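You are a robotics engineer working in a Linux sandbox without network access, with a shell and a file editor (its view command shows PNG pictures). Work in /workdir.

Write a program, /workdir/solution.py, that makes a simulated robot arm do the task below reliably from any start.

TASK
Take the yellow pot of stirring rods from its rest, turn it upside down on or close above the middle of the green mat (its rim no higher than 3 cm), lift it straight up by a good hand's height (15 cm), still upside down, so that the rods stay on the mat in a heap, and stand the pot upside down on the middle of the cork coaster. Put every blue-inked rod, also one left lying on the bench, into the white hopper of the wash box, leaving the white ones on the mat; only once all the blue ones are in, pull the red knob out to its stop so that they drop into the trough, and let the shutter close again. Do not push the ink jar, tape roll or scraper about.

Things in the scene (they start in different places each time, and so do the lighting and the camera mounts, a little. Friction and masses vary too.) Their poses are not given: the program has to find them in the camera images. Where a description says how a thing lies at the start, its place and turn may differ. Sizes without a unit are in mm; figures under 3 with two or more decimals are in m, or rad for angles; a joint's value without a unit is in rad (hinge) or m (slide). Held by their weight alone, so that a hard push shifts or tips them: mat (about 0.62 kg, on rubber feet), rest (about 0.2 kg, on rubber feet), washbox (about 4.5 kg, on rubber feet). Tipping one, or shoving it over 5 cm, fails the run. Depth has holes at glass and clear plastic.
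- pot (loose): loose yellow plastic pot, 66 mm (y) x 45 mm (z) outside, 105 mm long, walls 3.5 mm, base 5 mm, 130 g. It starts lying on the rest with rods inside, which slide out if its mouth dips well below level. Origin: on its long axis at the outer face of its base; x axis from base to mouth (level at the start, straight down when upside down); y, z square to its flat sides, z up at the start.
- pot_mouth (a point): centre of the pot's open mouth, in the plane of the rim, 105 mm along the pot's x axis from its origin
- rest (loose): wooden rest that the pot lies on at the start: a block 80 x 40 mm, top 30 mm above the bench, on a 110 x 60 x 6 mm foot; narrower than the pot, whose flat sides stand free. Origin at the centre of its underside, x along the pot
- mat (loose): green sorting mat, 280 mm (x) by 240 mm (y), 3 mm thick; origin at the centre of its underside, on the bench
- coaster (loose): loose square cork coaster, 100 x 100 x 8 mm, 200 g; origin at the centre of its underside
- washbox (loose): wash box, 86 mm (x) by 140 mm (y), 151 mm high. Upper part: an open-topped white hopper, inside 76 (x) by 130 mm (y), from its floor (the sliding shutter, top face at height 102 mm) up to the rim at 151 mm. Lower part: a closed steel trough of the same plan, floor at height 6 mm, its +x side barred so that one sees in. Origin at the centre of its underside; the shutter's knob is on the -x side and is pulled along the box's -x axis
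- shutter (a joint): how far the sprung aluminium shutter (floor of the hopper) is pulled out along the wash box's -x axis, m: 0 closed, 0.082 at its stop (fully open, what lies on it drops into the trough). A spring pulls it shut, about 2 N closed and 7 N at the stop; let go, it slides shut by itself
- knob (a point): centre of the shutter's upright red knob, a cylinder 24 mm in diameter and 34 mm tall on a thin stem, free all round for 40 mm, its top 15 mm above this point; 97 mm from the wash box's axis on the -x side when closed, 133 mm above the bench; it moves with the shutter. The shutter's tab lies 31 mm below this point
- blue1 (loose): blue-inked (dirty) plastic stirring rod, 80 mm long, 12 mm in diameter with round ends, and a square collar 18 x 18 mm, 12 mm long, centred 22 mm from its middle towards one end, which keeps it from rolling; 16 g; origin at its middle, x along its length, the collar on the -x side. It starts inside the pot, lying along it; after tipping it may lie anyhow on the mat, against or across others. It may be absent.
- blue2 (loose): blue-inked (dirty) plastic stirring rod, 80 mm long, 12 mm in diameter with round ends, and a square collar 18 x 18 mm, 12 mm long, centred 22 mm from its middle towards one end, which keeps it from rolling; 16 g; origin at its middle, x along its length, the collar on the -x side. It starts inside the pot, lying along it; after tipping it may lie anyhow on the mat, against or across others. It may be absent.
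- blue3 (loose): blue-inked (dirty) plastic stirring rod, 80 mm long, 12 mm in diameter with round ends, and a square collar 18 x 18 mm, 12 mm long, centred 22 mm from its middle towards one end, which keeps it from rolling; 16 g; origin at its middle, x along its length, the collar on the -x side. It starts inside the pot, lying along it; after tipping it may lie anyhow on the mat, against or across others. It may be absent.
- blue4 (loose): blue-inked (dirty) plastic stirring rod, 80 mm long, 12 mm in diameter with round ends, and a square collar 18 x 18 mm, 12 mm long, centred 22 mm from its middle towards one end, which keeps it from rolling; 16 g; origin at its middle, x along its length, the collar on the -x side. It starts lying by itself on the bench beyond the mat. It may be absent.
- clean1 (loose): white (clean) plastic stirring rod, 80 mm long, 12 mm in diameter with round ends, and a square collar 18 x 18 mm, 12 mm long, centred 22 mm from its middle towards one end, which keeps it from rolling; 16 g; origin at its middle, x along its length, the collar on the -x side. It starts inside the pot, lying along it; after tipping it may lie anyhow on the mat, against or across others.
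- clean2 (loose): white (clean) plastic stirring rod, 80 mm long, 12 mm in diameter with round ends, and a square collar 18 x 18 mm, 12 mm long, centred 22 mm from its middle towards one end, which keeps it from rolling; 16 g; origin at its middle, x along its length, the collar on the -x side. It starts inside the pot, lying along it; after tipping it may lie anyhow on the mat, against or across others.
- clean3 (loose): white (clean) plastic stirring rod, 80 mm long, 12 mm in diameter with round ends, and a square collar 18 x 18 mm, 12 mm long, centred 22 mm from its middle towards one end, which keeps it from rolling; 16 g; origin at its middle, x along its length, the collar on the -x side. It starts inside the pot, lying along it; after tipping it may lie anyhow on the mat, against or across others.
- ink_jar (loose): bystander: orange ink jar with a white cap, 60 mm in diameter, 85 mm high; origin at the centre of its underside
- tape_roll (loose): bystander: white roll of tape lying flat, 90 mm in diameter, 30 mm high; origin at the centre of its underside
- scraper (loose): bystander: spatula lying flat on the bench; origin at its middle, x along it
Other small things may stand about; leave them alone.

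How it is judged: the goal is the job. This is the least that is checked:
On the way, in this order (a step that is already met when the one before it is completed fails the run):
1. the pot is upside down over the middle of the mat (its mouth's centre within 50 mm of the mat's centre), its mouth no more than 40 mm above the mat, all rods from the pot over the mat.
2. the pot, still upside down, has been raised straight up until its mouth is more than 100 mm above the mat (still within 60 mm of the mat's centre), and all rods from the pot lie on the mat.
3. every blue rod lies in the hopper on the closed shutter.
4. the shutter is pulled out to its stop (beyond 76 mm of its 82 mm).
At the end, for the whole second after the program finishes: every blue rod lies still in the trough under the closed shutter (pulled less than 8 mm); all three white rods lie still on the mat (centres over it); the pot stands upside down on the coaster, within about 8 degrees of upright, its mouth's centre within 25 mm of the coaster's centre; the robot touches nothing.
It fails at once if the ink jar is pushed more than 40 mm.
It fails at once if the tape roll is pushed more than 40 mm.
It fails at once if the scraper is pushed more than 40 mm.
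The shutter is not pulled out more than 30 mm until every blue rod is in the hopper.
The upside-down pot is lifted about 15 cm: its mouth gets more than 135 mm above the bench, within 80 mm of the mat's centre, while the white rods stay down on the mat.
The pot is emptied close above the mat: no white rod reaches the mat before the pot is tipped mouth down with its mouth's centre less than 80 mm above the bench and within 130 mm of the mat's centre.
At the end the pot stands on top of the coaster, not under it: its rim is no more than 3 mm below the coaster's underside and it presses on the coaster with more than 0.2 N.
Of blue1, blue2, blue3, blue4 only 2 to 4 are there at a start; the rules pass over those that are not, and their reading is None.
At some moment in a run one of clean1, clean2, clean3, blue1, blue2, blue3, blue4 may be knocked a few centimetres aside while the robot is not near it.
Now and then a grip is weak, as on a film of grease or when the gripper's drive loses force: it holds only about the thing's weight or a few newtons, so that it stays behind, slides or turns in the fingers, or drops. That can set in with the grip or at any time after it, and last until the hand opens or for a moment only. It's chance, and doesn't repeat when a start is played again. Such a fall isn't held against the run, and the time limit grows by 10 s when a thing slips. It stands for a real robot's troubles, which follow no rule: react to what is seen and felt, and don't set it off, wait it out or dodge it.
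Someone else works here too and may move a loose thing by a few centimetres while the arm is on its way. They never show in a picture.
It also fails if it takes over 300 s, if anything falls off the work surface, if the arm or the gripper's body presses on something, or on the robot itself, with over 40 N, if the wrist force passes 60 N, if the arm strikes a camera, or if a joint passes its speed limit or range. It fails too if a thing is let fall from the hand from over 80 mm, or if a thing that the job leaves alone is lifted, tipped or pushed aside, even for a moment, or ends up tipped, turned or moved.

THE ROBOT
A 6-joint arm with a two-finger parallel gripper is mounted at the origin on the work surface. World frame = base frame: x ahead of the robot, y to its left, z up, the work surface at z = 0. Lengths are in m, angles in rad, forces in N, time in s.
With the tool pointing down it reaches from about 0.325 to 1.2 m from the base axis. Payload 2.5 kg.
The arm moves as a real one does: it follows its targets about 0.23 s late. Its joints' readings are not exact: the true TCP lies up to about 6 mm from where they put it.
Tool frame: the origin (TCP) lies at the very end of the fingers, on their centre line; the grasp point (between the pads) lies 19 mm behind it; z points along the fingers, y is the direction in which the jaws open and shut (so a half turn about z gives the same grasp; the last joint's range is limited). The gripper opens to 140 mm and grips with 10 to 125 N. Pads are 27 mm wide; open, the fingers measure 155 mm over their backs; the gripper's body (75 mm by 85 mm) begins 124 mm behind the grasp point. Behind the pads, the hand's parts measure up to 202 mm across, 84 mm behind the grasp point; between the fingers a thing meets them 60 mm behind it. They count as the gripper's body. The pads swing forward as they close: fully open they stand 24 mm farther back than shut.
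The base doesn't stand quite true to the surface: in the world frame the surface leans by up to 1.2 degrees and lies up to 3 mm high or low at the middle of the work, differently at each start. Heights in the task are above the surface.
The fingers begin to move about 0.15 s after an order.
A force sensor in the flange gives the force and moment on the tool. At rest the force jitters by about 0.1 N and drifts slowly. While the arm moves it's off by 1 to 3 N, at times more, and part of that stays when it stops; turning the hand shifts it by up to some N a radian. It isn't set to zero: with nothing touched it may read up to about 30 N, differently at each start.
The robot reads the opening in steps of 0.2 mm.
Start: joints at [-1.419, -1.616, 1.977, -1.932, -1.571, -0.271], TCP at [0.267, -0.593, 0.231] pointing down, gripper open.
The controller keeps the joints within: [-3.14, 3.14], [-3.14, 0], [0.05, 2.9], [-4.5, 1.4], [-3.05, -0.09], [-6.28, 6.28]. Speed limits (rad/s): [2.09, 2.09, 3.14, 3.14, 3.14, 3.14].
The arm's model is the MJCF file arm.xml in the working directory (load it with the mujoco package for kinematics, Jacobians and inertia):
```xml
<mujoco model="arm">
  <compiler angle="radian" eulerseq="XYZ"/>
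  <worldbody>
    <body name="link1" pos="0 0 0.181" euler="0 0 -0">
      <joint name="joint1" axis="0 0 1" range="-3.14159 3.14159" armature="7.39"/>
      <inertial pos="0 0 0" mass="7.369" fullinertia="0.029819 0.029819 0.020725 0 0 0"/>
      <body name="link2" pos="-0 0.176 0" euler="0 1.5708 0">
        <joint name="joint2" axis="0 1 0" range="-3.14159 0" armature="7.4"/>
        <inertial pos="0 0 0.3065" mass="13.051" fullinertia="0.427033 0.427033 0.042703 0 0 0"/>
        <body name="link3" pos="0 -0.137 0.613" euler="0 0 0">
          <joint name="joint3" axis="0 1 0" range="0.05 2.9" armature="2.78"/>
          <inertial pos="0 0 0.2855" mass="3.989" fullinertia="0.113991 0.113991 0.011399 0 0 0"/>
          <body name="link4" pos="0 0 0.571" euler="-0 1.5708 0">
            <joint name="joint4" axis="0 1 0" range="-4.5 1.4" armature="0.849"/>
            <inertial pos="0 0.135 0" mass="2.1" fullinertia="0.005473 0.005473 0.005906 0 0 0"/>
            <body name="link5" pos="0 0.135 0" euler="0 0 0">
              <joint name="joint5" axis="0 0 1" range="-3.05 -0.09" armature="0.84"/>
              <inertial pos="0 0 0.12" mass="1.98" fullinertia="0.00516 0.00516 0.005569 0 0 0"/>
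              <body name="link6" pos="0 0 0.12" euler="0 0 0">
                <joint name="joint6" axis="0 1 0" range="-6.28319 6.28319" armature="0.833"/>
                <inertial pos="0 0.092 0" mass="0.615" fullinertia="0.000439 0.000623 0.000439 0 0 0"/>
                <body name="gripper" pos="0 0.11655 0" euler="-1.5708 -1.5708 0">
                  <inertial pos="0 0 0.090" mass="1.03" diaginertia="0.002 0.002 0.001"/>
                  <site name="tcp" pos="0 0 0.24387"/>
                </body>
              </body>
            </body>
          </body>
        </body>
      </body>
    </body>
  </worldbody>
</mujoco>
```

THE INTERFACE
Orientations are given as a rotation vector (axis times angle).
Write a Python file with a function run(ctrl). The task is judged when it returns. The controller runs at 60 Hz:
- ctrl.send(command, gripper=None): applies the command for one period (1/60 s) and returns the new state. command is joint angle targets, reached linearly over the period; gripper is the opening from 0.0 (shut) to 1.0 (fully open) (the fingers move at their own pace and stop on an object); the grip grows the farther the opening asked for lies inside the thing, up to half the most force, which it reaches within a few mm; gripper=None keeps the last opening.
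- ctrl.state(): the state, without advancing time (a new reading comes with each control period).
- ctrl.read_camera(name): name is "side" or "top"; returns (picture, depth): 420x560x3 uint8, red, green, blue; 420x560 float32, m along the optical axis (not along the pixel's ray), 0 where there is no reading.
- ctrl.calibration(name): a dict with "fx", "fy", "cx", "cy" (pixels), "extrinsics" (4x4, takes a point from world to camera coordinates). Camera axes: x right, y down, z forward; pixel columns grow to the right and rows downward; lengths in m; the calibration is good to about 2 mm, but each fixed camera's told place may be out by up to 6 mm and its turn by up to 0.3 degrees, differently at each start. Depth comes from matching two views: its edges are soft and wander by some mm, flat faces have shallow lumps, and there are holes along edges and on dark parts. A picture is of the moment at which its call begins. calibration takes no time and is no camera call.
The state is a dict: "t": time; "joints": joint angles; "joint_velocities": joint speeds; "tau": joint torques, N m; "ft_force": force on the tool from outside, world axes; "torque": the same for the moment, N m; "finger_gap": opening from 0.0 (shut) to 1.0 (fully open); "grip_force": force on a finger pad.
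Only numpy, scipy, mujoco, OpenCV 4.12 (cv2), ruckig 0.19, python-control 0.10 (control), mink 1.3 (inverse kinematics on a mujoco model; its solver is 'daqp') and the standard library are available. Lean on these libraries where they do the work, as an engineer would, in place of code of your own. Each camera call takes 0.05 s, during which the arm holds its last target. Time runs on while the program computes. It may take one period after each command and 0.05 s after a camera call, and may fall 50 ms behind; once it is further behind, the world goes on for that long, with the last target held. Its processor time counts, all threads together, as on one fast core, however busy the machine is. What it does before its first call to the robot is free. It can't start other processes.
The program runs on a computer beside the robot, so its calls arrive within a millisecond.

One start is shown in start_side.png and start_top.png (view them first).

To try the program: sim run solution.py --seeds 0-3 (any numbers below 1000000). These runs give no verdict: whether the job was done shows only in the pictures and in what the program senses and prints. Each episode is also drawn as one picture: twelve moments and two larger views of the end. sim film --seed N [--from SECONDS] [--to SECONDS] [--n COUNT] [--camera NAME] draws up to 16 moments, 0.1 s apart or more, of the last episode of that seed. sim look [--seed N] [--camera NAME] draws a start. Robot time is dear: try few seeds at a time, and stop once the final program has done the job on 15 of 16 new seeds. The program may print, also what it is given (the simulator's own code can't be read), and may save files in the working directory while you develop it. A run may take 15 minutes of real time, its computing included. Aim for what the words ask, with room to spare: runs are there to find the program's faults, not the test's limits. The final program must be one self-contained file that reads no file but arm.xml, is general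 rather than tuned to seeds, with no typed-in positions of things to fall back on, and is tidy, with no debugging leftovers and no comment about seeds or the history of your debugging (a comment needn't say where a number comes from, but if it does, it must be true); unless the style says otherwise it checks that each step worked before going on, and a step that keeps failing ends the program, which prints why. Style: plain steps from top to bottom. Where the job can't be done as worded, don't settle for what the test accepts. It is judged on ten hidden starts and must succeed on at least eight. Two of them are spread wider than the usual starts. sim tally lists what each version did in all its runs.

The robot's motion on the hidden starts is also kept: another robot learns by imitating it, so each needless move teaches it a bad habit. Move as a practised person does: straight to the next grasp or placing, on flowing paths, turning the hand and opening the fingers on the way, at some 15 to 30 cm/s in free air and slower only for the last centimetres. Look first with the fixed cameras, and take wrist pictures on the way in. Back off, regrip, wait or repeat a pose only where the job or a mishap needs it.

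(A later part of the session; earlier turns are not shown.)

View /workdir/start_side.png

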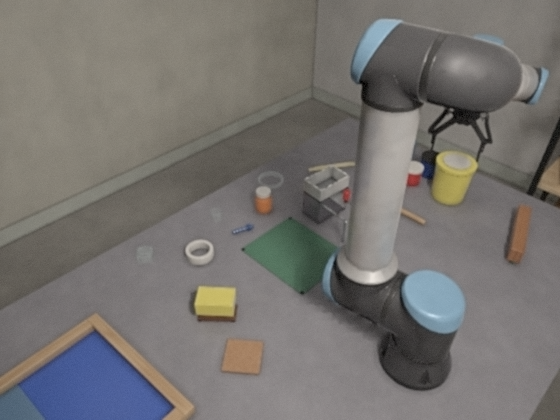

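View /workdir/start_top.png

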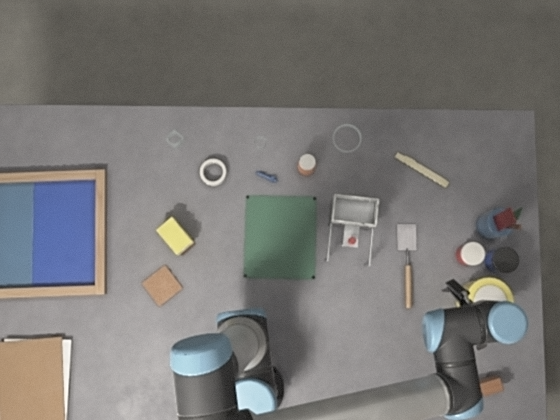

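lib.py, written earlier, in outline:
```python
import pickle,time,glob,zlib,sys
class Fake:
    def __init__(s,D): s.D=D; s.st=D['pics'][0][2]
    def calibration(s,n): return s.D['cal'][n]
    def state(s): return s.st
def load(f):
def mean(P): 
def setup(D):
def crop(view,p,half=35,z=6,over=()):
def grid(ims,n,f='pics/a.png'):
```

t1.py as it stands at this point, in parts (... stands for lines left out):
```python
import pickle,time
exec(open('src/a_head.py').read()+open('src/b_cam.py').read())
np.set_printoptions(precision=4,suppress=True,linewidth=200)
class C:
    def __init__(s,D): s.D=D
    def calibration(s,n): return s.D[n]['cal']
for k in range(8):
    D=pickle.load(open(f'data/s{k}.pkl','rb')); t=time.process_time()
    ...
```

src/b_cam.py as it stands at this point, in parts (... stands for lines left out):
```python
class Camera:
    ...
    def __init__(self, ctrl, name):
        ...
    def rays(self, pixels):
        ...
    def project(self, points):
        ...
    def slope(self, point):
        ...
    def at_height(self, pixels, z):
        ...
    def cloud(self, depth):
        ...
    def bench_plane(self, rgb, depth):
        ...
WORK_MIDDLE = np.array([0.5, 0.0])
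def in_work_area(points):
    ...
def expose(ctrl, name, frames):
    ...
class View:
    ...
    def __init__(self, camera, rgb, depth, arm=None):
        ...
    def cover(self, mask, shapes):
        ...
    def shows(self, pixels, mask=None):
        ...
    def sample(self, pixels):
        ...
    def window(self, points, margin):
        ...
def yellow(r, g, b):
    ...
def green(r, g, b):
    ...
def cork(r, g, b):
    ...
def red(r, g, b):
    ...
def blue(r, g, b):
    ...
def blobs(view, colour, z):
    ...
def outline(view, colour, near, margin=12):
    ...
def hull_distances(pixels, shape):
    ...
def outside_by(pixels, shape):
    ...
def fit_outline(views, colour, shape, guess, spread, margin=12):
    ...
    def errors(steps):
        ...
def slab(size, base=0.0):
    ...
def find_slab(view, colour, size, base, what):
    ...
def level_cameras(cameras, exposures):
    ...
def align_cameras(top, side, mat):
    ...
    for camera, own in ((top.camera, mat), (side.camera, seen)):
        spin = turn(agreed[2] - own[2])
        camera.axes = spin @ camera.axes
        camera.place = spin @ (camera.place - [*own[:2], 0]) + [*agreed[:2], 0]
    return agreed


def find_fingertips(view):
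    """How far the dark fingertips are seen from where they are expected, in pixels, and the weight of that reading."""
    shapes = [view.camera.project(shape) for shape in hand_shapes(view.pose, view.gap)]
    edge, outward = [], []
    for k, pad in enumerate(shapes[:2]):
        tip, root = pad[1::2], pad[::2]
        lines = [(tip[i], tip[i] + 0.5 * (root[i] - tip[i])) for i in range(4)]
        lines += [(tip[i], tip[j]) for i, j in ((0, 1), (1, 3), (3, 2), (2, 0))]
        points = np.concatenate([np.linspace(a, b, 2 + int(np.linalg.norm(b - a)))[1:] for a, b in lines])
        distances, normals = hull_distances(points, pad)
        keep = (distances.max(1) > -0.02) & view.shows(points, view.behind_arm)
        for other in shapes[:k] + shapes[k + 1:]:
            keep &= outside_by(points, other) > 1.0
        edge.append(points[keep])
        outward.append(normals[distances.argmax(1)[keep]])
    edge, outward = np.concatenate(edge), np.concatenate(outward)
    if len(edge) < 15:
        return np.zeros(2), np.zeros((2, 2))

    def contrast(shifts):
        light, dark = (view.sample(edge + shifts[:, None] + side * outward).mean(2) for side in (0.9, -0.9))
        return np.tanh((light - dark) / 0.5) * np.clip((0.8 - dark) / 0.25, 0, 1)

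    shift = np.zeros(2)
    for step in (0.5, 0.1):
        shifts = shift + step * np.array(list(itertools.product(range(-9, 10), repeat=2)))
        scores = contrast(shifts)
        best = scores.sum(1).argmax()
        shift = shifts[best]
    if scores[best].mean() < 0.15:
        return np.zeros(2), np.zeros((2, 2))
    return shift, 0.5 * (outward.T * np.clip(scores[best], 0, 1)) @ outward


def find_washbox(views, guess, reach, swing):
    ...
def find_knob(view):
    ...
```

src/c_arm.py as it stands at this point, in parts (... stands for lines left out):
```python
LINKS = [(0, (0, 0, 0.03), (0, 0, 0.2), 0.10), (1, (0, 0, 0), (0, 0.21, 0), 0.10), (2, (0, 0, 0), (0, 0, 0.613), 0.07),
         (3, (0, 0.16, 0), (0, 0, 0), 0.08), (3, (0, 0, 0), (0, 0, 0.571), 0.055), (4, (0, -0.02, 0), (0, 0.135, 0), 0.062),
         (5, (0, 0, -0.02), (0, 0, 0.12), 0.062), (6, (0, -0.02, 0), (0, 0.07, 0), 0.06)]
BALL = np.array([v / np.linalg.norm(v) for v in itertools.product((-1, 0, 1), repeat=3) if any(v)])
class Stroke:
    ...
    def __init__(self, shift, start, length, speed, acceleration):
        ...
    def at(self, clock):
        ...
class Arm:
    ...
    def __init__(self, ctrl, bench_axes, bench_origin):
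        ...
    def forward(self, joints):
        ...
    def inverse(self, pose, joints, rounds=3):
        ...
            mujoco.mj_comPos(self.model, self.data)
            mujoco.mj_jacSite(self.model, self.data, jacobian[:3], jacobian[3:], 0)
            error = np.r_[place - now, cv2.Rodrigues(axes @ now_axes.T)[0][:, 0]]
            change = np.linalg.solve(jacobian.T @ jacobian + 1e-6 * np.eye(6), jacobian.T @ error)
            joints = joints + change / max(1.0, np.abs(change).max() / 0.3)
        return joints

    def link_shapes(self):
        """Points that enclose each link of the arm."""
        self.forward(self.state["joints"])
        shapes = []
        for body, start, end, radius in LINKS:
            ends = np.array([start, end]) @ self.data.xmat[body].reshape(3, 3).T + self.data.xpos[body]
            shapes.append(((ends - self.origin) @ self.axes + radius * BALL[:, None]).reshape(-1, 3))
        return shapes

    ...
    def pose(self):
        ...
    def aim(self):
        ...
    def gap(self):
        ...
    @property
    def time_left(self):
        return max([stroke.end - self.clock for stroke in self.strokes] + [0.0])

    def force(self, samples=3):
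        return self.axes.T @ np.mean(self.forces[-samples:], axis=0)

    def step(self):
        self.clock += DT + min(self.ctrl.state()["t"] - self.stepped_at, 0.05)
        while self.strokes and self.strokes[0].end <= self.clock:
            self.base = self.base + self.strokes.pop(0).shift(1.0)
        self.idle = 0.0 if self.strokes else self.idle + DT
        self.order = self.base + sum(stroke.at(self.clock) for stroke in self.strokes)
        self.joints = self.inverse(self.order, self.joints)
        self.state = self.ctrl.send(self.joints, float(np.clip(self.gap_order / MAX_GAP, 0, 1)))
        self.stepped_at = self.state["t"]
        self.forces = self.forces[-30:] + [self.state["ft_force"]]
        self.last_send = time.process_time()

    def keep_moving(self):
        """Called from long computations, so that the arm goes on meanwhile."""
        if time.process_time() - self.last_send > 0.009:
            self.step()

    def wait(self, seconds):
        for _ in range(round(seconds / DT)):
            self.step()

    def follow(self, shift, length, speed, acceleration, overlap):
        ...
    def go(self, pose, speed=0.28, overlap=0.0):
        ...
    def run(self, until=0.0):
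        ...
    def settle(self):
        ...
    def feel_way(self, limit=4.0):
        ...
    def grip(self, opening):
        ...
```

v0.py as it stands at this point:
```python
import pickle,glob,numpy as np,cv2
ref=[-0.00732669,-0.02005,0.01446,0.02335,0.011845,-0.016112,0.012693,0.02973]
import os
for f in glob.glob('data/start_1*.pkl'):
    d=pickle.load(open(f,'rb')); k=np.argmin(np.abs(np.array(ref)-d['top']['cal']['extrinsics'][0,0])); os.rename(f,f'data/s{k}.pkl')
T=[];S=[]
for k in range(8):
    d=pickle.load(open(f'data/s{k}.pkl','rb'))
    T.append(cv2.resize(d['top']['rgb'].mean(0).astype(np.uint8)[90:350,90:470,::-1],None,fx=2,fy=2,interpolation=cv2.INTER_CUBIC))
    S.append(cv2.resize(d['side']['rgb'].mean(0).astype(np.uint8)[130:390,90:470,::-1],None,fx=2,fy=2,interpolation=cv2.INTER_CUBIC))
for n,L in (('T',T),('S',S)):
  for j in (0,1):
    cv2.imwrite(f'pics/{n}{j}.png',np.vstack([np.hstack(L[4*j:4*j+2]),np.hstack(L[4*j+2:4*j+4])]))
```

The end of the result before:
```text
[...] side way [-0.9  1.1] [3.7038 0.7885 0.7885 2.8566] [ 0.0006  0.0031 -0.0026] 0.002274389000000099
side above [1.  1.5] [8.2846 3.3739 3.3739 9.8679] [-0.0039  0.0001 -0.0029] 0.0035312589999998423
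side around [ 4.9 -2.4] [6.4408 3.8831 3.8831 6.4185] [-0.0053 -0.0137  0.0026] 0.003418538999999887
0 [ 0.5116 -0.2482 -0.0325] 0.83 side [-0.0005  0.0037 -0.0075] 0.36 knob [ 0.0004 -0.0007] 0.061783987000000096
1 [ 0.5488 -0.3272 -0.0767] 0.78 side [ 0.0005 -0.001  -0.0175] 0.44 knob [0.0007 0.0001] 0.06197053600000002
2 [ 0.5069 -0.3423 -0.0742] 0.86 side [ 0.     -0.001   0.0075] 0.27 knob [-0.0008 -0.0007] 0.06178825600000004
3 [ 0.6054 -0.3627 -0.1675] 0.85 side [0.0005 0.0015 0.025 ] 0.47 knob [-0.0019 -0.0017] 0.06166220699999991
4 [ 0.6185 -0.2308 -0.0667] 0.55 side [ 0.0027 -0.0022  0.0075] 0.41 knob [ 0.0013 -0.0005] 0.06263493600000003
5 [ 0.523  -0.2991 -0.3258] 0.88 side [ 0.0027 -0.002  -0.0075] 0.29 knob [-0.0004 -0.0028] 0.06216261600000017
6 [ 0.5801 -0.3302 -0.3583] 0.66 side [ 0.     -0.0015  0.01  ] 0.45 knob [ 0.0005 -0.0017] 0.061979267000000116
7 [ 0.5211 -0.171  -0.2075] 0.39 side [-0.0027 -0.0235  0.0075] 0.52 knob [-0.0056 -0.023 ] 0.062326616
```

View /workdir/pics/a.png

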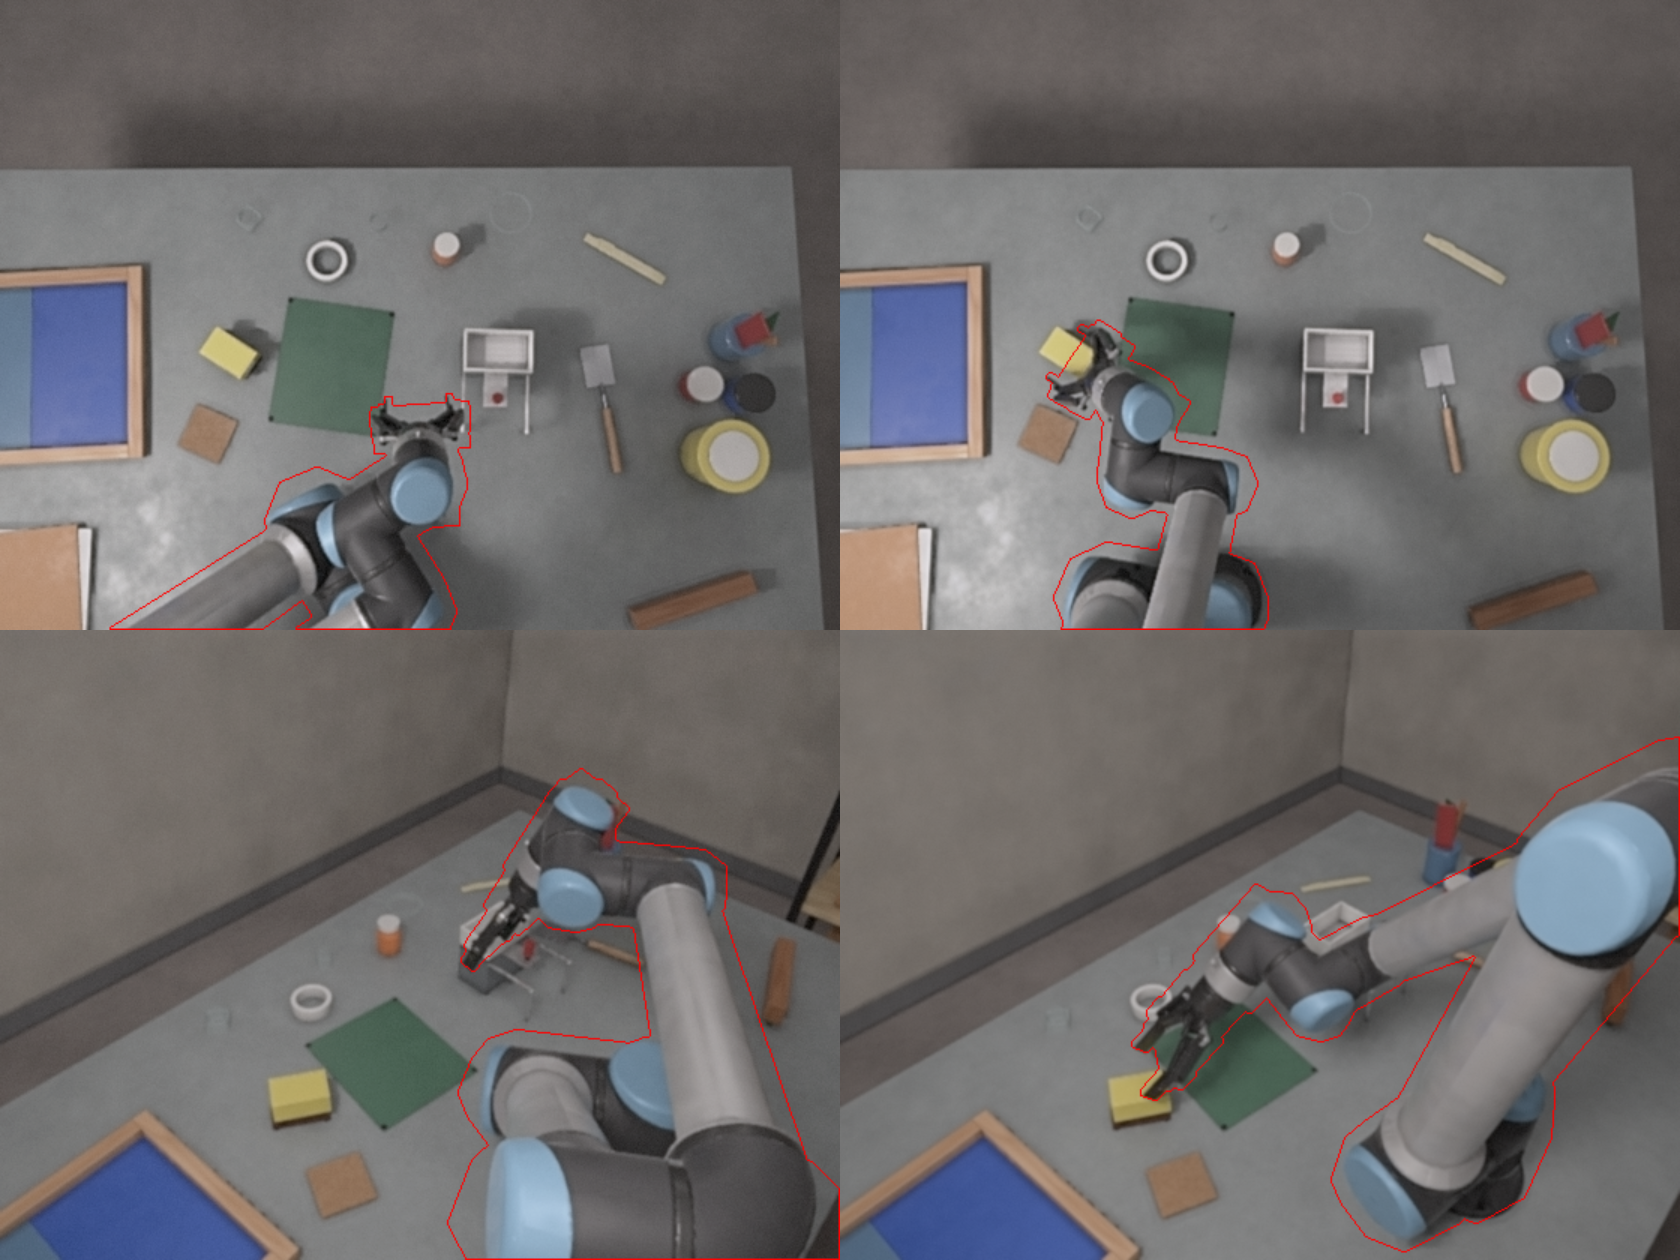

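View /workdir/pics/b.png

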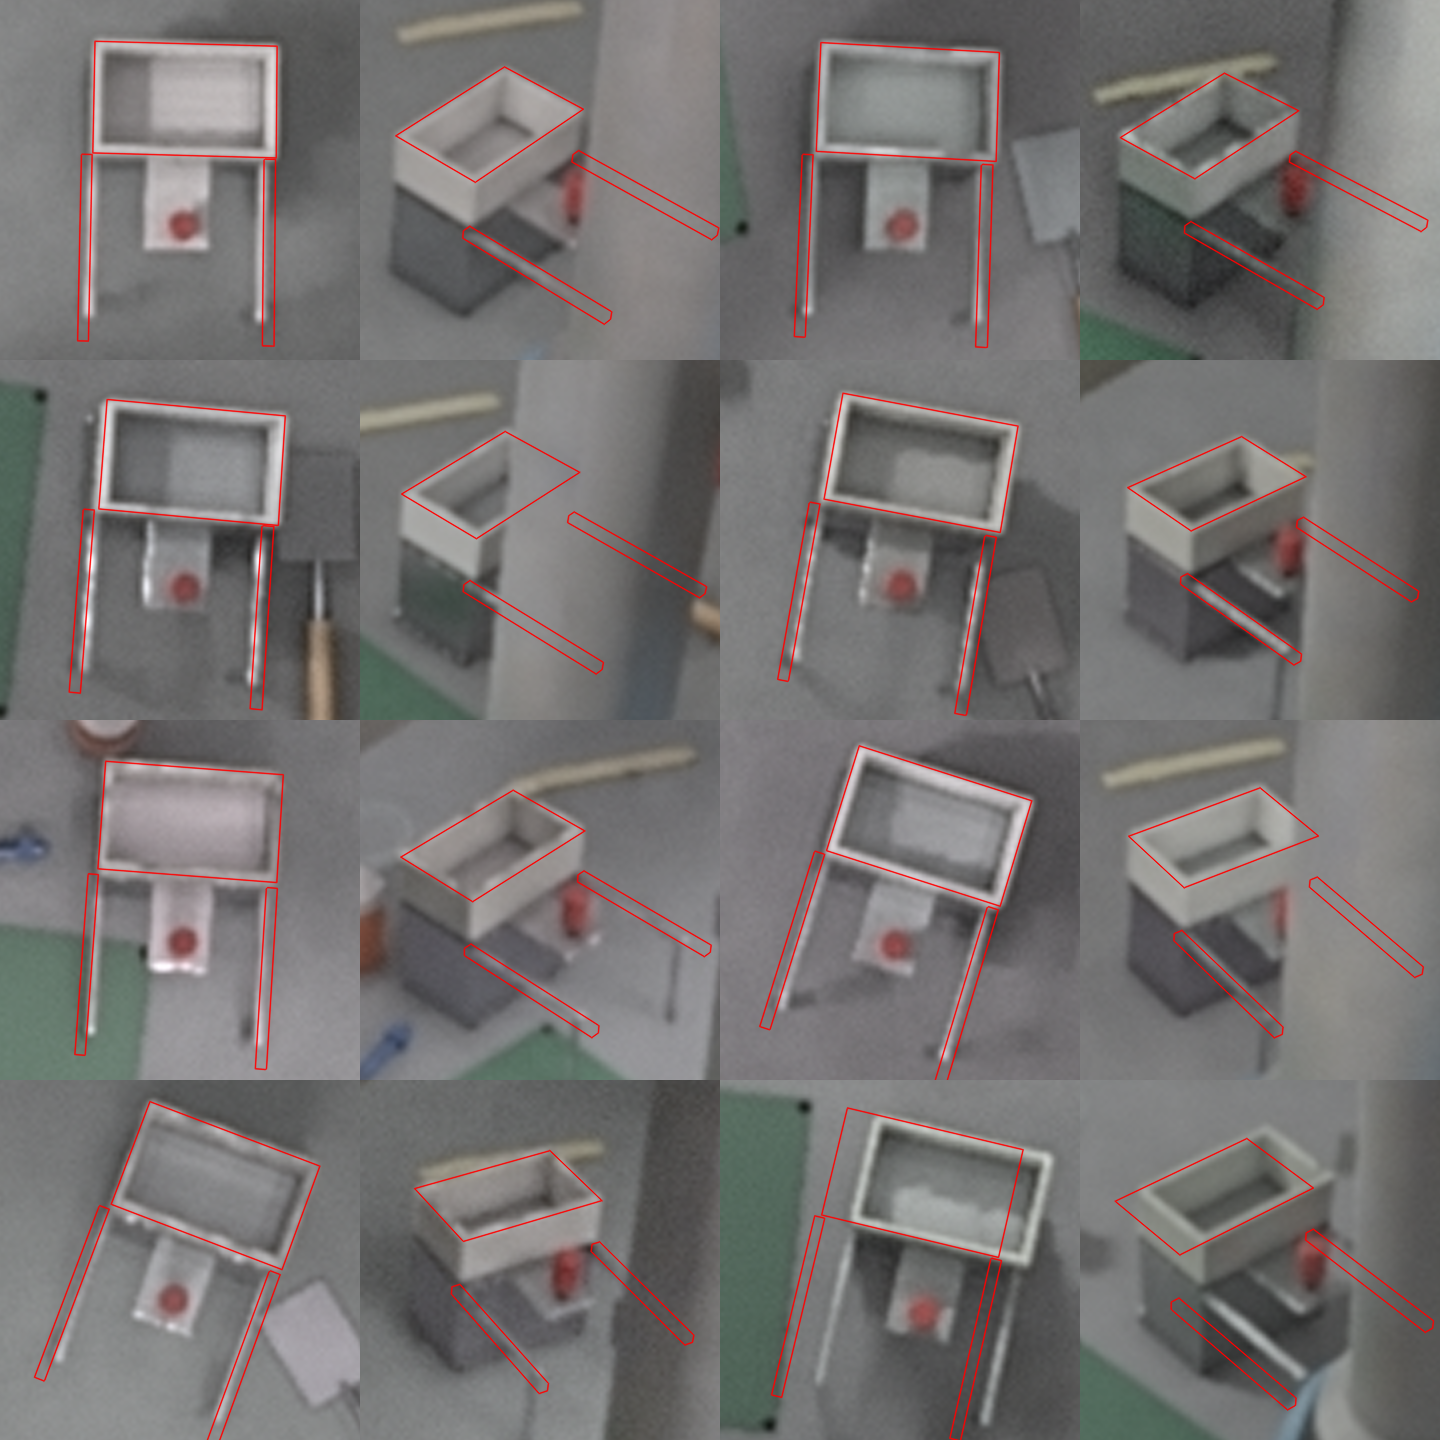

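```bash
cd /workdir; python - <<'E'
s=open('src/b_cam.py').read()
s=s.replace('def find_fingertips(view):','def find_fingertips(view, doubt):')
s=s.replace('''    """How far the dark fingertips are seen from where they are expected, in pixels, and the weight of that reading."""''','''    """How far the dark fingertips are seen from their expected place, in pixels, and the weight of that reading.

    `doubt` is the covariance of the expected place.
    """''')
s=s.replace('''        best = scores.sum(1).argmax()
''','''        unlikely = np.einsum("ni,ij,nj->n", shifts, np.linalg.inv(doubt + 0.3 * np.eye(2)), shifts)
        best = (scores.sum(1) - 0.01 * unlikely ** 2).argmax()
''').replace("if scores[best].mean() < 0.15:","if scores[best].mean() < 0.15 or unlikely[best] > 12:")
open('src/b_cam.py','w').write(s)
s=open('src/c_arm.py').read()
a=s.index('    def step(self):'); b=s.index('        self.state = self.ctrl.send')
s=s[:a]+'''    def step(self):
        """Send one command, making up for the time of a camera call and keeping the joints below their top speed."""
        period = DT + min(self.ctrl.state()["t"] - self.stepped_at, 0.05)
        advance = period
        for _ in range(3):
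            self.order = self.base + sum(stroke.at(self.clock + advance) for stroke in self.strokes)
            joints = self.inverse(self.order, self.joints)
            haste = (np.abs(joints - self.joints) / (period * JOINT_SPEEDS)).max()
            if haste < 0.88 or not self.strokes:
                break
            advance *= 0.85 / haste
        self.joints = joints
        self.clock += advance
        while self.strokes and self.strokes[0].end <= self.clock:
            self.base = self.base + self.strokes.pop(0).shift(1.0)
        self.idle = 0.0 if self.strokes else self.idle + DT
'''+s[b:]
s=s.replace("BALL = ","JOINT_SPEEDS = np.array([2.09, 2.09, 3.14, 3.14, 3.14, 3.14])\nBALL = ")
s=s.replace('''    def link_shapes(''','''    def reaches(self, poses):
        """Whether the arm passes through these poses well within its range and clear of itself."""
        joints = np.array([np.arctan2(poses[0][1], poses[0][0]) - 0.4, -1.6, 2.3, -2.3, -1.57, 0.0])
        joints[5] = joints[0] - poses[0][3]
        for k, pose in enumerate(poses):
            joints = self.inverse(pose, joints, 4 if k else 8)
            missed = np.linalg.norm(self.forward(joints)[0] - self.axes @ pose[:3] - self.origin)
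            wrist = np.hypot(*self.data.xpos[6, :2])
            if missed > 0.003 or wrist < 0.25 or not (0.4 < joints[2] < 2.78 and -2.8 < joints[4] < -0.35):
                return False
        return True

    def link_shapes(''')
open('src/c_arm.py','w').write(s)
E
cat > src/d_scene.py <<'E'


# ---------------------------------------------------------------- the scene

# The wash box in its own frame: body, the shutter's tab with the knob, and the two rails on their legs.
WASHBOX_PARTS = [((-0.043, -0.070, 0), (0.043, 0.070, HOPPER_RIM)), ((-0.118, -0.026, 0.09), (-0.043, 0.026, 0.102)),
                 ((-0.109, -0.012, 0.1), (-0.085, 0.012, KNOB_TOP))]
WASHBOX_PARTS += [((x0, y - 0.004, z0), (x1, y + 0.004, 0.104))
                  for y in (-0.068, 0.068) for x0, x1, z0 in ((-0.170, -0.043, 0.092), (-0.170, -0.160, 0))]


def filled(low, high, spacing=0.014):
    """Points on the faces of a box."""
    points = np.array(list(itertools.product(*[np.linspace(a, b, 2 + int((b - a) / spacing)) for a, b in zip(low, high)])))
    return points[(np.isclose(points, low) | np.isclose(points, high)).any(1)]


WASHBOX_POINTS = np.concatenate([filled(*part) for part in WASHBOX_PARTS])


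def pot_shape(pose, size):
    """Corners of the pot; its pose is the centre, the heading of the mouth and how far the mouth is raised."""
    return corners(size) @ turn(pose[3], pose[4]).T + pose[:3]


class Scene:
    """What is known about the things on the bench, kept up to date from the two cameras."""

    def __init__(self, ctrl):
        self.ctrl = ctrl
        self.cameras = [Camera(ctrl, name) for name in ("top", "side")]
        exposures = [expose(ctrl, camera.name, 2) for camera in self.cameras]
        self.arm = Arm(ctrl, *level_cameras(self.cameras, exposures))
        self.doubt = np.eye(3) * 0.005 ** 2  # covariance of the arm's bias

        top, side = [View(camera, *exposure, self.arm) for camera, exposure in zip(self.cameras, exposures)]
        self.mat = align_cameras(top, side, find_slab(top, green, MAT_SIZE, 0, "mat"))
        self.coaster = find_slab(top, cork, COASTER_SIZE, 0, "coaster")
        x, y, yaw = find_slab(top, yellow, POT_SIZE, REST_TOP, "pot")
        self.pot = np.array([x, y, REST_TOP + POT_SIZE[2] / 2, nearest_angle(yaw, np.arctan2(y, x)), 0.0])
        self.pot_size = POT_SIZE
        self.hold = None  # while the pot is held: its centre from the TCP in its own frame, and the hand's tilt to it

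        knob = find_knob(top)
        guesses = [np.r_[knob - KNOB_X * heading(yaw)[:2], yaw] for yaw in np.arange(-1.2, 1.3, 0.4)]
        self.washbox, score = max((find_washbox([top], guess, 0.02, 0.2) for guess in guesses), key=lambda f: f[1])
        if score < 0.3:
            raise Failure("the wash box is not to be seen")
        self.clutter = np.zeros((0, 3))
        self.map_clutter(top)

    def look(self, frames=1):
        """A view from each camera; the arm goes on moving between the pictures."""
        views = []
        for camera in self.cameras:
            self.arm.step()
            views.append(View(camera, *expose(self.ctrl, camera.name, frames), self.arm))
        self.arm.step()
        return views

    def map_clutter(self, top):
        """Points on the things that stand about; what the arm hides is kept from before."""
        points = top.camera.cloud(top.depth)
        height = cv2.medianBlur(np.where(top.depth > 0, points[..., 2], 0).astype(np.float32), 3)
        known = cv2.dilate(top.hidden, np.ones((13, 13)))
        solid = ((height > 0.014) & (top.depth > 0) & (known == 0)).astype(np.uint8)
        solid = cv2.morphologyEx(solid, cv2.MORPH_OPEN, np.ones((3, 3)))[::2, ::2] > 0
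        tops = points[::2, ::2][solid] + 0.008 * UP
        tops = tops[in_work_area(tops * [0.9, 0.8, 1]) & (np.hypot(*tops[:, :2].T) > 0.25)]
        for pose, low, high in ((self.washbox, (-0.19, -0.09), (0.06, 0.09)), (self.mat, (-0.14, -0.12), (0.14, 0.12))):
            local = ((tops - [*pose[:2], 0]) @ turn(pose[2]))[:, :2]
            tops = tops[((local < low) | (local > high)).any(1)]
        tops = tops[np.linalg.norm(tops[:, :2] - self.pot[:2], axis=1) > 0.075]
        sides = [tops[tops[:, 2] > z + 0.01][::2] * [1, 1, 0] + z * UP for z in (0.03, 0.06, 0.09)]
        self.clutter = np.concatenate([tops, *sides, self.clutter[~top.shows(top.camera.project(self.clutter), known)]])

    def obstacles(self, near, within):
        """Points on everything that the hand must keep clear of, around a place."""
        points = [self.clutter, WASHBOX_POINTS @ turn(self.washbox[2]).T + [*self.washbox[:2], 0]]
        if self.hold is None:
            points.append(filled(-self.pot_size / 2, self.pot_size / 2) @ turn(*self.pot[3:]).T + self.pot[:3])
        points = np.concatenate(points)
        return points[np.linalg.norm(points[:, :2] - near[:2], axis=1) < within]

    def tallest(self, start, end, width):
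        """Height of the tallest obstacle beside the straight way between two places."""
        points, way = self.obstacles(start, 2.0), end[:2] - start[:2]
        offsets = points[:, :2] - start[:2]
        share = np.clip(offsets @ way / (way @ way + 1e-9), 0, 1)
        return points[np.linalg.norm(offsets - share[:, None] * way, axis=1) < width, 2].max(initial=0.0)

    def calibrate(self, views, drift):
        """Correct the arm's bias from where the fingertips are seen; it may have drifted since the last time."""
        self.doubt += np.eye(3) * drift ** 2
        weight, pull = np.linalg.inv(self.doubt), np.zeros(3)
        for view in views:
            slope = view.camera.slope(view.pose[:3])
            shift, trust = find_fingertips(view, slope @ self.doubt @ slope.T)
            weight += slope.T @ trust @ slope
            pull += slope.T @ trust @ shift
            self.arm.keep_moving()
        self.doubt = np.linalg.inv(weight)
        self.arm.bias = self.arm.bias + np.r_[self.doubt @ pull, 0, 0]

    def track(self, views, pose, colour, size):
        """Follow a flat thing that may have been moved."""
        found, seen = fit_outline(views, colour, slab(size), pose, [0.03, 0.03, 0.2], margin=20)
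        self.arm.keep_moving()
        moved = np.abs((found - pose) * [1, 1, 0.1]).max() > 0.005
        return found if moved and seen > 0.2 else pose

    def track_washbox(self, views):
        _, before = find_washbox(views, self.washbox, 0.0, 0.0)
        found, score = find_washbox(views, self.washbox, 0.055, 0.2)
        self.arm.keep_moving()
        if score > max(before + 0.04, 0.1) and np.abs((found - self.washbox) * [1, 1, 0.1]).max() > 0.004:
            self.washbox = found

    def held_pot(self, hand):
        """Pose of the held pot for a pose of the hand."""
        offset, tilt = self.hold
        return np.r_[hand[:3] + turn(hand[3], hand[4] - tilt) @ offset, hand[3], hand[4] - tilt]

    def note_hold(self, hand, pot):
        self.hold = (pot[:3] - hand[:3]) @ turn(hand[3], pot[4]), hand[4] - pot[4]
E
cat > src/e_pot.py <<'E'


# ---------------------------------------------------------------- the pot

POT_OPENING = 0.105
POT_GRASP = -0.0065  # the pot's centre of mass, from its middle towards the mouth
SCOOP = 0.08


class Slip(Exception):
    """The step has to be tried again."""


def ease(x):
    x = np.clip(x, 0, 1)
    return x * x * (3 - 2 * x)


def hand_for(hold, size, mouth, yaw, pitch):
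    """The hand pose that puts the held pot's mouth at a place."""
    offset, tilt = hold
    return np.r_[mouth - turn(yaw, pitch) @ (offset + [size[0] / 2, 0, 0]), yaw, pitch + tilt]


def tipping(hold, size, mat, yaw, progress):
    """Hand pose on the way from a level pot (0) to one upside down over the mat's middle (1).

    The lower lip skims the mat and moves on over the ends of the rods as they slide out,
    so that they are stood up inside the pot instead of being wedged under its rim.
    """
    dip = 90 * progress
    lip = 0.005 + 0.022 * (1 - ease(dip / 30)) + 0.019 * ease((dip - 60) / 30)
    ahead = 0.008 + SCOOP * (ease((dip - 25) / 57) - 1)
    mouth = np.r_[mat[:2], MAT_SIZE[2] + lip + size[2] / 2 * np.cos(np.radians(dip))] + ahead * heading(yaw)
    return hand_for(hold, size, mouth, yaw, -np.radians(dip))


def room_for(scene, obstacles, hold, poses, gap):
    """Clearance of the hand and the held pot along some poses, counted up to 4 cm."""
    room, pot_box = 0.04, np.array([[hold[0] - scene.pot_size / 2, hold[0] + scene.pot_size / 2]])
    for pose in poses:
        room = min(room, clearance(obstacles, hand_axes(pose), pose[:3], hand_boxes(gap)),
                   clearance(obstacles, turn(pose[3], pose[4] - hold[1]), pose[:3], pot_box))
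        scene.arm.keep_moving()
    return room


def plan_tipping(scene, hold, start):
    """The heading to tip the pot along, and its merit: room all round and little turning of the hand."""
    obstacles = scene.obstacles(scene.mat, 0.42)
    obstacles = obstacles[np.linalg.norm(obstacles[:, :2] - start[:2], axis=1) > 0.09][::2]
    best = (-np.inf, None)
    for change in sorted(np.radians(np.arange(-150, 151, 10)), key=abs):
        if best[0] > 0.04 - 0.008 * abs(change):
            break
        poses = [tipping(hold, scene.pot_size, scene.mat, start[3] + change, s) for s in (0, 0.25, 0.5, 0.75, 1)]
        scene.arm.keep_moving()
        if scene.arm.reaches([raised((start + poses[0]) / 2, 0.03), raised(poses[0], 0.02)] + poses):
            merit = room_for(scene, obstacles, hold, poses, scene.pot_size[1]) - 0.008 * abs(change)
            best = max(best, (merit, start[3] + change), key=lambda b: b[0])
    return best


def pot_grasp(pot, tilt, width):
    """Hand pose, and the hold it gives, for taking the pot across its flat sides with the hand tilted to it."""
    hand = np.r_[pot[:3] + POT_GRASP * turn(*pot[3:])[:, 0], pot[3], pot[4] + tilt]
    hand = along_fingers(hand, GRASP_BACK - 0.005 + tip_setback(width))
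    return hand, ((pot[:3] - hand[:3]) @ turn(*pot[3:]), tilt)


def choose_pot_tilt(scene):
    """The hand turns a quarter turn with the pot; leaning it beforehand shares that out on both sides of upright."""
    best = (-np.inf, None)
    for tilt in np.radians([35, 28, 21, 14, 7]):
        hand, hold = pot_grasp(scene.pot, tilt, scene.pot_size[1])
        if best[0] < 0.04 + 0.03 * tilt and scene.arm.reaches([raised(hand, 0.08), hand]):
            best = max(best, (plan_tipping(scene, hold, hand)[0] + 0.03 * tilt, tilt), key=lambda b: b[0])
    if best[1] is None:
        raise Failure("the arm cannot both take the pot and tip it over the mat")
    return best[1]


def fit_pot(scene, views, guess, spread):
    pose, seen = fit_outline(views, yellow, lambda p: pot_shape(p, scene.pot_size), guess, spread, margin=22)
    scene.arm.keep_moving()
    return pose, seen


def check_hold(scene, views):
    """Make sure that the pot is where the hand should have it, and note it if it has slid or turned a little."""
    expected = scene.held_pot(views[1].pose)
    pose, seen = fit_pot(scene, views[1:], expected, [0.01, 0.01, 0.01, 0.02, 0.3])
    pose, seen = fit_pot(scene, views, expected, [0.02, 0.02, 0.02, 0.03, 0.4])
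    print('hold', scene.arm.state['t'], pose - expected, seen, scene.arm.state['grip_force'])


def take_pot(scene):
    arm = scene.arm
    arm.gap_order = POT_OPENING
    above = scene.pot[2] + 0.15
    arm.go(np.r_[scene.pot[:2], max(above, scene.tallest(arm.aim, scene.pot, 0.13) + 0.04), scene.pot[3], 0])
    tilt = choose_pot_tilt(scene)
    hand, _ = pot_grasp(scene.pot, tilt, scene.pot_size[1])
    arm.go(raised(hand, 0.062), overlap=1.0)
    arm.run()

    views = scene.look()
    scene.calibrate(views, 0.0)
    pot, seen = fit_pot(scene, views, scene.pot, [0.03, 0.03, 0.0005, 0.3, 0.002])
    print('pot', np.degrees(tilt), pot - scene.pot, seen, 'bias', arm.bias, np.sqrt(np.diag(scene.doubt)))
    if np.abs((pot - scene.pot) * [1, 1, 0, 0.08, 0]).max() > 0.005:
        scene.pot = pot
    hand, hold = pot_grasp(scene.pot, tilt, scene.pot_size[1])
    arm.go(np.r_[hand[:2], arm.aim[2], hand[3:]])
    arm.go(hand, 0.15, overlap=0.3)
    arm.settle()
    squeeze(arm, scene.pot_size[1], 22.0)
    print('grip', arm.gap, arm.gap_order, arm.state['grip_force'])
    scene.hold = hold


def squeeze(arm, width, force):
    """Close on a thing of known width, then tighten step by step to about this force."""
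    arm.grip(width - 0.002)


def empty_pot(scene):
    arm = scene.arm
    start = arm.aim
    arm.go(raised(start, 0.03), 0.15)
    merit, yaw = plan_tipping(scene, scene.hold, start)
    print('tip', merit, yaw - start[3], scene.mat)
    level = tipping(scene.hold, scene.pot_size, scene.mat, yaw, 0)
    carry = max(arm.aim[2], level[2] + scene.tallest(start, level, 0.08) - 0.01)
    arm.go(np.r_[level[:2], carry, level[3:]], 0.25, overlap=0.25)
    arm.go(level, 0.15, overlap=0.6)
    arm.run()
    arm.wait(0.15)
    views = scene.look()
    check_hold(scene, views)
    for view in views:
        view.cover(view.hidden, [pot_shape(scene.held_pot(view.pose), scene.pot_size + 0.012)])
    scene.mat = scene.track(views, scene.mat, green, MAT_SIZE)
    level = tipping(scene.hold, scene.pot_size, scene.mat, yaw, 0)
    if np.linalg.norm(level - arm.aim) > 1e-4:
        arm.go(level, 0.15)
    arm.follow(lambda s: tipping(scene.hold, scene.pot_size, scene.mat, yaw, s) - level, np.pi / 2, 2.1, 7.0, 0.1)
    print('tipping at', arm.state['t'])
    arm.settle()
    check_hold(scene, scene.look())
    arm.go(raised(arm.aim, 0.15), 0.12)
    arm.run(0.3)


def stand_pot(scene):
    arm = scene.arm
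    obstacles = scene.obstacles(scene.coaster, 0.42)[::2]

    def standing(yaw, above):
        return hand_for(scene.hold, scene.pot_size, np.r_[scene.coaster[:2], COASTER_SIZE[2] + above], yaw, -np.pi / 2)

    best = (-np.inf, None)
    for change in sorted(np.radians(np.arange(-180, 181, 15)), key=abs):
        if best[0] > 0.04 - 0.008 * abs(change):
            break
        down = standing(arm.aim[3] + change, 0)
        poses = [raised(down, 0.1), down, along_fingers(down, -0.05)]
        if arm.reaches(poses):
            merit = room_for(scene, obstacles, scene.hold, poses, POT_OPENING) - 0.008 * abs(change)
            best = max(best, (merit, down[3]), key=lambda b: b[0])
    merit, yaw = best
    print('stand', merit, yaw - arm.aim[3])
    hover = standing(yaw, 0.03)
    arm.go(np.r_[hover[:2], arm.aim[2], hover[3:]], overlap=0.15)
    arm.go(hover, 0.22, overlap=0.7)
    arm.run()
    arm.wait(0.15)
    views = scene.look()
    check_hold(scene, views)
    for view in views:
        view.cover(view.hidden, [pot_shape(scene.held_pot(view.pose), scene.pot_size + 0.012)])
    scene.coaster = scene.track(views, scene.coaster, cork, COASTER_SIZE)
    arm.go(standing(yaw, 0.03))
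    arm.go(standing(yaw, 0.006), 0.1, overlap=0.2)
    arm.go(standing(yaw, -0.005), 0.012, overlap=0.1)
    arm.run(0.85)
    touched = arm.feel_way()
    scene.pot = scene.held_pot(arm.pose)
    print('stood', touched, scene.pot[2] - POT_SIZE[0] / 2 - COASTER_SIZE[2])
    arm.grip(POT_OPENING - 0.01)
    scene.hold = None
    arm.go(along_fingers(arm.aim, -0.05), 0.2)
E
cat > src/x2.py <<'E'

def job(ctrl):
    sc=Scene(ctrl); arm=sc.arm
    def snap(tag,n=1):
        ctrl.tag=tag; v=sc.look(n); ctrl.notes.append((tag,arm.state['t'],arm.pose,arm.gap,arm.bias)); ctrl.tag=''; return v
    take_pot(sc); empty_pot(sc); stand_pot(sc)
    ctrl.keep=True; arm.run(); snap('heap',5); ctrl.keep=False
    arm.go(raised(arm.aim,.07))
    arm.gap_order=.03
    T=np.r_[sc.mat[:2],0]+turn(nearest_angle(sc.mat[2],0))@[.11,.085,0]
    arm.go(np.r_[T[:2],arm.aim[2],0.5,0],overlap=.3); arm.go(np.r_[T[:2],.05,0.5,0],.2,overlap=.4); arm.run()
    v=snap('hover'); b=arm.bias; sc.calibrate(v,.0015); print('bias',arm.bias,np.sqrt(np.diag(sc.doubt)))
    arm.go(np.r_[T[:2],.016,0.5,0],.1); arm.go(np.r_[T[:2],-.008,0.5,0],.012,overlap=.1); arm.run(1.9)
    print('touch',arm.feel_way(),arm.state['t'],arm.pose[2]+tip_setback(arm.gap)-.0035); 
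    v=snap('touch'); sc.calibrate(v,.001); print('bias',arm.bias)
    arm.go(raised(arm.aim,.2)); W=np.r_[sc.washbox[:2],.19,sc.washbox[2]+np.pi/2,0]; arm.go(W,overlap=.3); arm.settle(); v=snap('away',5)
    print(find_washbox(v,sc.washbox,.055,.2),sc.washbox)
def run(ctrl):
    np.set_printoptions(precision=4,suppress=True)
    r=Rec(ctrl)
    try: job(r)
    finally: r.save('x2')
E
cat > t4.py <<'E'
from lib import *
class F2:
    def __init__(s,S): s.S=S; s.t=0
    def calibration(s,n): return s.S[n]['cal']
    def state(s): return s.S['s']
    def read_camera(s,n): s.t+=1; return s.S[n]['rgb'][s.t%4],s.S[n]['d'][s.t%4]
    def send(s,q,g): return s.S['s']
for k in range(8):
    t=time.process_time(); sc=Scene(F2(pickle.load(open(f'data/s{k}.pkl','rb')))); t1=time.process_time()
    tilt=choose_pot_tilt(sc); hand,hold=pot_grasp(sc.pot,tilt,.066); m,y=plan_tipping(sc,hold,hand); t2=time.process_time()
    q=sc.arm.inverse(tipping(hold,POT_SIZE,sc.mat,y,0),np.array([0,-1.6,2.3,-2.3,-1.57,0]),20); Q=[]
    for s in np.linspace(0,1,31): q=sc.arm.inverse(tipping(hold,POT_SIZE,sc.mat,y,s),q); Q.append(q)
    print(k,sc.washbox,len(sc.clutter),np.degrees([tilt,hand[3],y]).round(),round(m,3),round(t1-t,2),round(t2-t1,2),(np.abs(np.diff(Q,axis=0))[4:-4].max(0)/np.radians(3)*2.1/JOINT_SPEEDS).round(2))
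E
python t4.py
```

```text
0 [ 0.5117 -0.2483 -0.0325] 1350 [35. 58. 58.] 0.04 0.18 0.01 [1.1  0.71 0.46 0.72 0.66 0.75]
1 [ 0.5488 -0.3277 -0.0767] 1439 [28. 45. 15.] 0.036 0.16 0.12 [0.82 0.78 0.6  0.8  0.63 0.48]
2 [ 0.5068 -0.3426 -0.0742] 1434 [21. 14. 24.] 0.024 0.16 0.35 [1.17 0.81 0.5  0.77 0.67 0.78]
3 [ 0.6052 -0.3626 -0.1658] 1291 [35. 15. 65.] 0.033 0.15 0.03 [1.13 0.57 0.34 0.69 0.68 0.76]
4 [ 0.6183 -0.2308 -0.0667] 1299 [ 7. 32. 32.] 0.027 0.16 0.25 [1.09 0.86 0.47 0.79 0.64 0.75]
5 [ 0.5227 -0.299  -0.3258] 1297 [21. 27. 47.] 0.037 0.16 0.02 [1.44 0.91 0.5  0.73 0.66 0.96]
6 [ 0.58   -0.3302 -0.3583] 1236 [35. 31. 51.] 0.037 0.16 0.01 [1.31 0.81 0.45 0.69 0.66 0.88]
7 [ 0.5164 -0.1934 -0.2075] 1187 [  7.  50. -10.] 0.032 0.16 0.33 [0.15 0.9  0.54 0.66 0.08 0.09]
```

```bash
cd /workdir; python - <<'E'
s=open('src/c_arm.py').read()
s=s.replace('''    def reaches(self, poses):
        """Whether the arm passes through these poses well within its range and clear of itself."""
''','''    def joint_path(self, poses):
        """Joints for a run of poses; empty unless the arm stays well within its range and clear of itself."""
        path = []
''').replace('''                return False
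        return True

    def link''','''                return []
            path.append(joints)
        return path

    def link''')
open('src/c_arm.py','w').write(s)
s=open('src/e_pot.py').read()
s=s.replace('''        if scene.arm.reaches([raised((start + poses[0]) / 2, 0.03), raised(poses[0], 0.02)] + poses):
            merit = room_for(scene, obstacles, hold, poses, scene.pot_size[1]) - 0.008 * abs(change)
''','''        path = scene.arm.joint_path([raised((start + poses[0]) / 2, 0.03), raised(poses[0], 0.02)] + poses)
        if path:
            haste = (np.abs(np.diff(path[2:], axis=0)) / JOINT_SPEEDS).max() * TIP_SPEED / (np.pi / 8)
            merit = room_for(scene, obstacles, hold, poses, scene.pot_size[1]) - 0.008 * abs(change)
            merit -= 0.03 * max(haste - 0.85, 0)
''').replace('.reaches(','.joint_path(').replace('np.pi / 2, 2.1, 7.0','np.pi / 2, TIP_SPEED, 7.0').replace('SCOOP = 0.08','SCOOP = 0.08\nTIP_SPEED = 2.1').replace('0.03 * tilt','0.025 * tilt')
open('src/e_pot.py','w').write(s)
E
python t4.py; cat src/[a-g]_*.py src/rec.py src/x2.py > exp.py; time sim run exp.py --seeds 0-3
```

```text
0 [ 0.5117 -0.2483 -0.0325] 1350 [35. 58. 58.] 0.034 0.18 0.08 [1.1  0.71 0.46 0.72 0.66 0.75]
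1 [ 0.5488 -0.3277 -0.0767] 1439 [28. 45. 15.] 0.036 0.14 0.12 [0.82 0.78 0.6  0.8  0.63 0.48]
2 [ 0.5068 -0.3426 -0.0742] 1434 [  7.  14. -26.] 0.028 0.14 0.41 [0.23 0.91 0.54 0.66 0.13 0.16]
3 [ 0.6052 -0.3626 -0.1658] 1291 [ 35.  15. -55.] 0.03 0.15 0.11 [0.82 0.69 0.43 0.68 0.68 0.53]
4 [ 0.6183 -0.2308 -0.0667] 1299 [ 7. 32. 32.] 0.019 0.16 0.3 [1.09 0.86 0.47 0.79 0.64 0.75]
5 [ 0.5227 -0.299  -0.3258] 1297 [ 28.  27. -43.] 0.028 0.15 0.13 [0.93 0.83 0.4  0.6  0.65 0.58]
6 [ 0.58   -0.3302 -0.3583] 1236 [ 35.  31. -49.] 0.028 0.15 0.15 [0.89 0.76 0.4  0.61 0.68 0.56]
7 [ 0.5164 -0.1934 -0.2075] 1187 [  7.  50. -10.] 0.031 0.15 0.34 [0.15 0.9  0.54 0.66 0.08 0.09]
seed 0: stopped at 19.42 s: the force at the wrist passed 60 N (19.42 s, 0.14 s of it while the program computed)
  peaks (forces smoothed over 0.04 s; joint_speed as a share of its limit): {'wrist_N': 62.9, 'joint_speed': 0.83}
  printed:
    pot 35.0 [-0.0013 -0.0022  0.0004  0.0009  0.0001] 0.6688785504653803 bias [-0.0053  0.0011 -0.0007  0.      0.    ] [0.0017 0.0013 0.0024]
    grip 0.065236 0.064 36.470165848731995
    tip 0.033574892583584905 0.0 [0.4954 0.1059 2.995 ]
    hold 8.1083 [ 0.0011  0.0061 -0.0105 -0.023  -0.0403] 0.4139352306310505 36.733306646347046
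    tipping at 8.125
    hold 9.8917 [-0.0131  0.0013  0.0077 -0.0325  0.0045] 0.3839135147549856 36.4937549829483
    stand 0.011049370945786419 0.26179938779914935
    hold 13.425 [ 0.0015 -0.004   0.0053 -0.0078 -0.0663] 0.3482513294929254 36.50509536266327
    stood True -0.0031693544327477258
seed 1: ran (26.93 s, 0.13 s of it while the program computed)
  peaks (forces smoothed over 0.04 s; joint_speed as a share of its limit): {'wrist_N': 37.35, 'joint_speed': 0.71}
  printed:
    pot 28.0 [-0.0008 -0.0007  0.0028 -0.0072  0.0002] 0.6390374368426212 bias [-0.0072  0.0035 -0.0048  0.      0.    ] [0.0021 0.0016 0.0029]
    grip 0.065236 0.064 35.52497863769531
    tip 0.03572506424160194 -0.5235987755982988 [ 0.581  -0.073   0.1345]
    hold 8.3667 [ 0.0094  0.0122 -0.0324 -0.1092  0.1138] 0.4208894874839798 25.13731598854065
    tipping at 8.3667
    hold 10.1 [-0.0247  0.0132  0.0073 -0.0015  0.981 ] 0.07812871530709231 26.252886950969696
    stand 0.04 0.0
    hold 14.3 [-0.0186 -0.0045 -0.0073 -0.1425  0.3325] 0.38792954653076783 25.848748683929443
    stood True 0.011578945082049208
    bias [-0.0053  0.0052 -0.0057  0.      0.    ] [0.0022 0.0019 0.0029]
    touch True 21.9 0.00357027538704727
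    bias [-0.005   0.0057 -0.0061  0.      0.    ]
    (array([ 0.5185, -0.2847, -0.0592]), np.float32(0.3618985)) [ 0.5486 -0.3272 -0.0767]
    saved x2 20054
seed 2: ran (25.97 s, 0.18 s of it while the program computed)
  peaks (forces smoothed over 0.04 s; joint_speed as a share of its limit): {'wrist_N': 20.08, 'joint_speed': 0.83}; upsets: ['mat was moved 19 mm at 6.8 s']
  printed:
    pot 7.0 [-0.0008 -0.0019  0.     -0.0084  0.    ] 0.4024787578604584 bias [0.0069 0.0058 0.0015 0.     0.    ] [0.0028 0.0024 0.0038]
    grip 0.065236 0.064 36.19440257549286
    tip 0.028814988974636805 -0.6981317007977318 [ 0.4561 -0.1082  3.0186]
    hold 7.7667 [0.002  0.0035 0.0163 0.0083 0.2189] 0.2157688826035441 36.43637001514435
    tipping at 7.7833
    hold 9.9 [ 0.0414 -0.0037 -0.0282 -0.0188 -0.8225] 0.0821176246955119 39.12737846374512
    stand 0.01930511677398356 0.5235987755982988
    hold 13.9667 [ 0.0042  0.0013 -0.0008  0.0013  0.4911] 0.18413884050108995 39.127476811409
    stood True 0.00829173635499382
    bias [0.0081 0.0063 0.0009 0.     0.    ] [0.0028 0.0027 0.0037]
    touch True 21.1167 0.006387294388991473
    bias [0.0075 0.0064 0.0004 0.     0.    ]
    (array([ 0.5061, -0.3419, -0.0842]), np.float32(0.2900403)) [ 0.5066 -0.3424 -0.0742]
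    saved x2 14462
seed 3: ran (26.91 s, 0.17 s of it while the program computed)
  peaks (forces smoothed over 0.04 s; joint_speed as a share of its limit): {'wrist_N': 40.71, 'joint_speed': 0.74}; upsets: ['mat was moved 25 mm at 2.3 s']
  printed:
    pot 35.0 [-0.0013 -0.0024  0.0005  0.0356  0.    ] 0.6000701794546089 bias [-0.0053 -0.0019 -0.0018  0.      0.    ] [0.0021 0.0012 0.0025]
    grip 0.065424 0.064 38.811678886413574
    tip 0.030226156188831756 -1.2217304763960306 [0.4903 0.0006 0.0253]
    hold 7.3917 [ 0.0017  0.0049 -0.0225  0.0589  0.1122] 0.2377525221405598 39.14017975330353
    tipping at 7.4083
    hold 9.5083 [ 0.0089 -0.0014 -0.0235 -0.0466  0.2036] 0.4245855954363509 39.118802547454834
    stand 0.0040444534561869475 -0.26179938779914935
    hold 13.3583 [-0.043   0.0393  0.0794 -1.0678  1.0057] 0.19463066065429496 39.111934304237366
    stood True -0.00032703076583807944
    bias [-0.0032 -0.0009 -0.0014  0.      0.    ] [0.0019 0.0015 0.0024]
    touch True 21.475 0.006321770657130977
    bias [-0.0031 -0.0005 -0.0018  0.      0.    ]
    (array([ 0.6063, -0.3613, -0.1483]), np.float32(0.3698697)) [ 0.6053 -0.3625 -0.1658]
    saved x2 23350
seed 0 drawn, picture: /workdir/pics/film_15_0.png
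seed 1 drawn, picture: /workdir/pics/film_15_1.png
seed 2 drawn, picture: /workdir/pics/film_15_2.png
seed 3 drawn, picture: /workdir/pics/film_15_3.png
4 run

real	1m6.322s
user	0m0.022s
sys	0m0.009s
```

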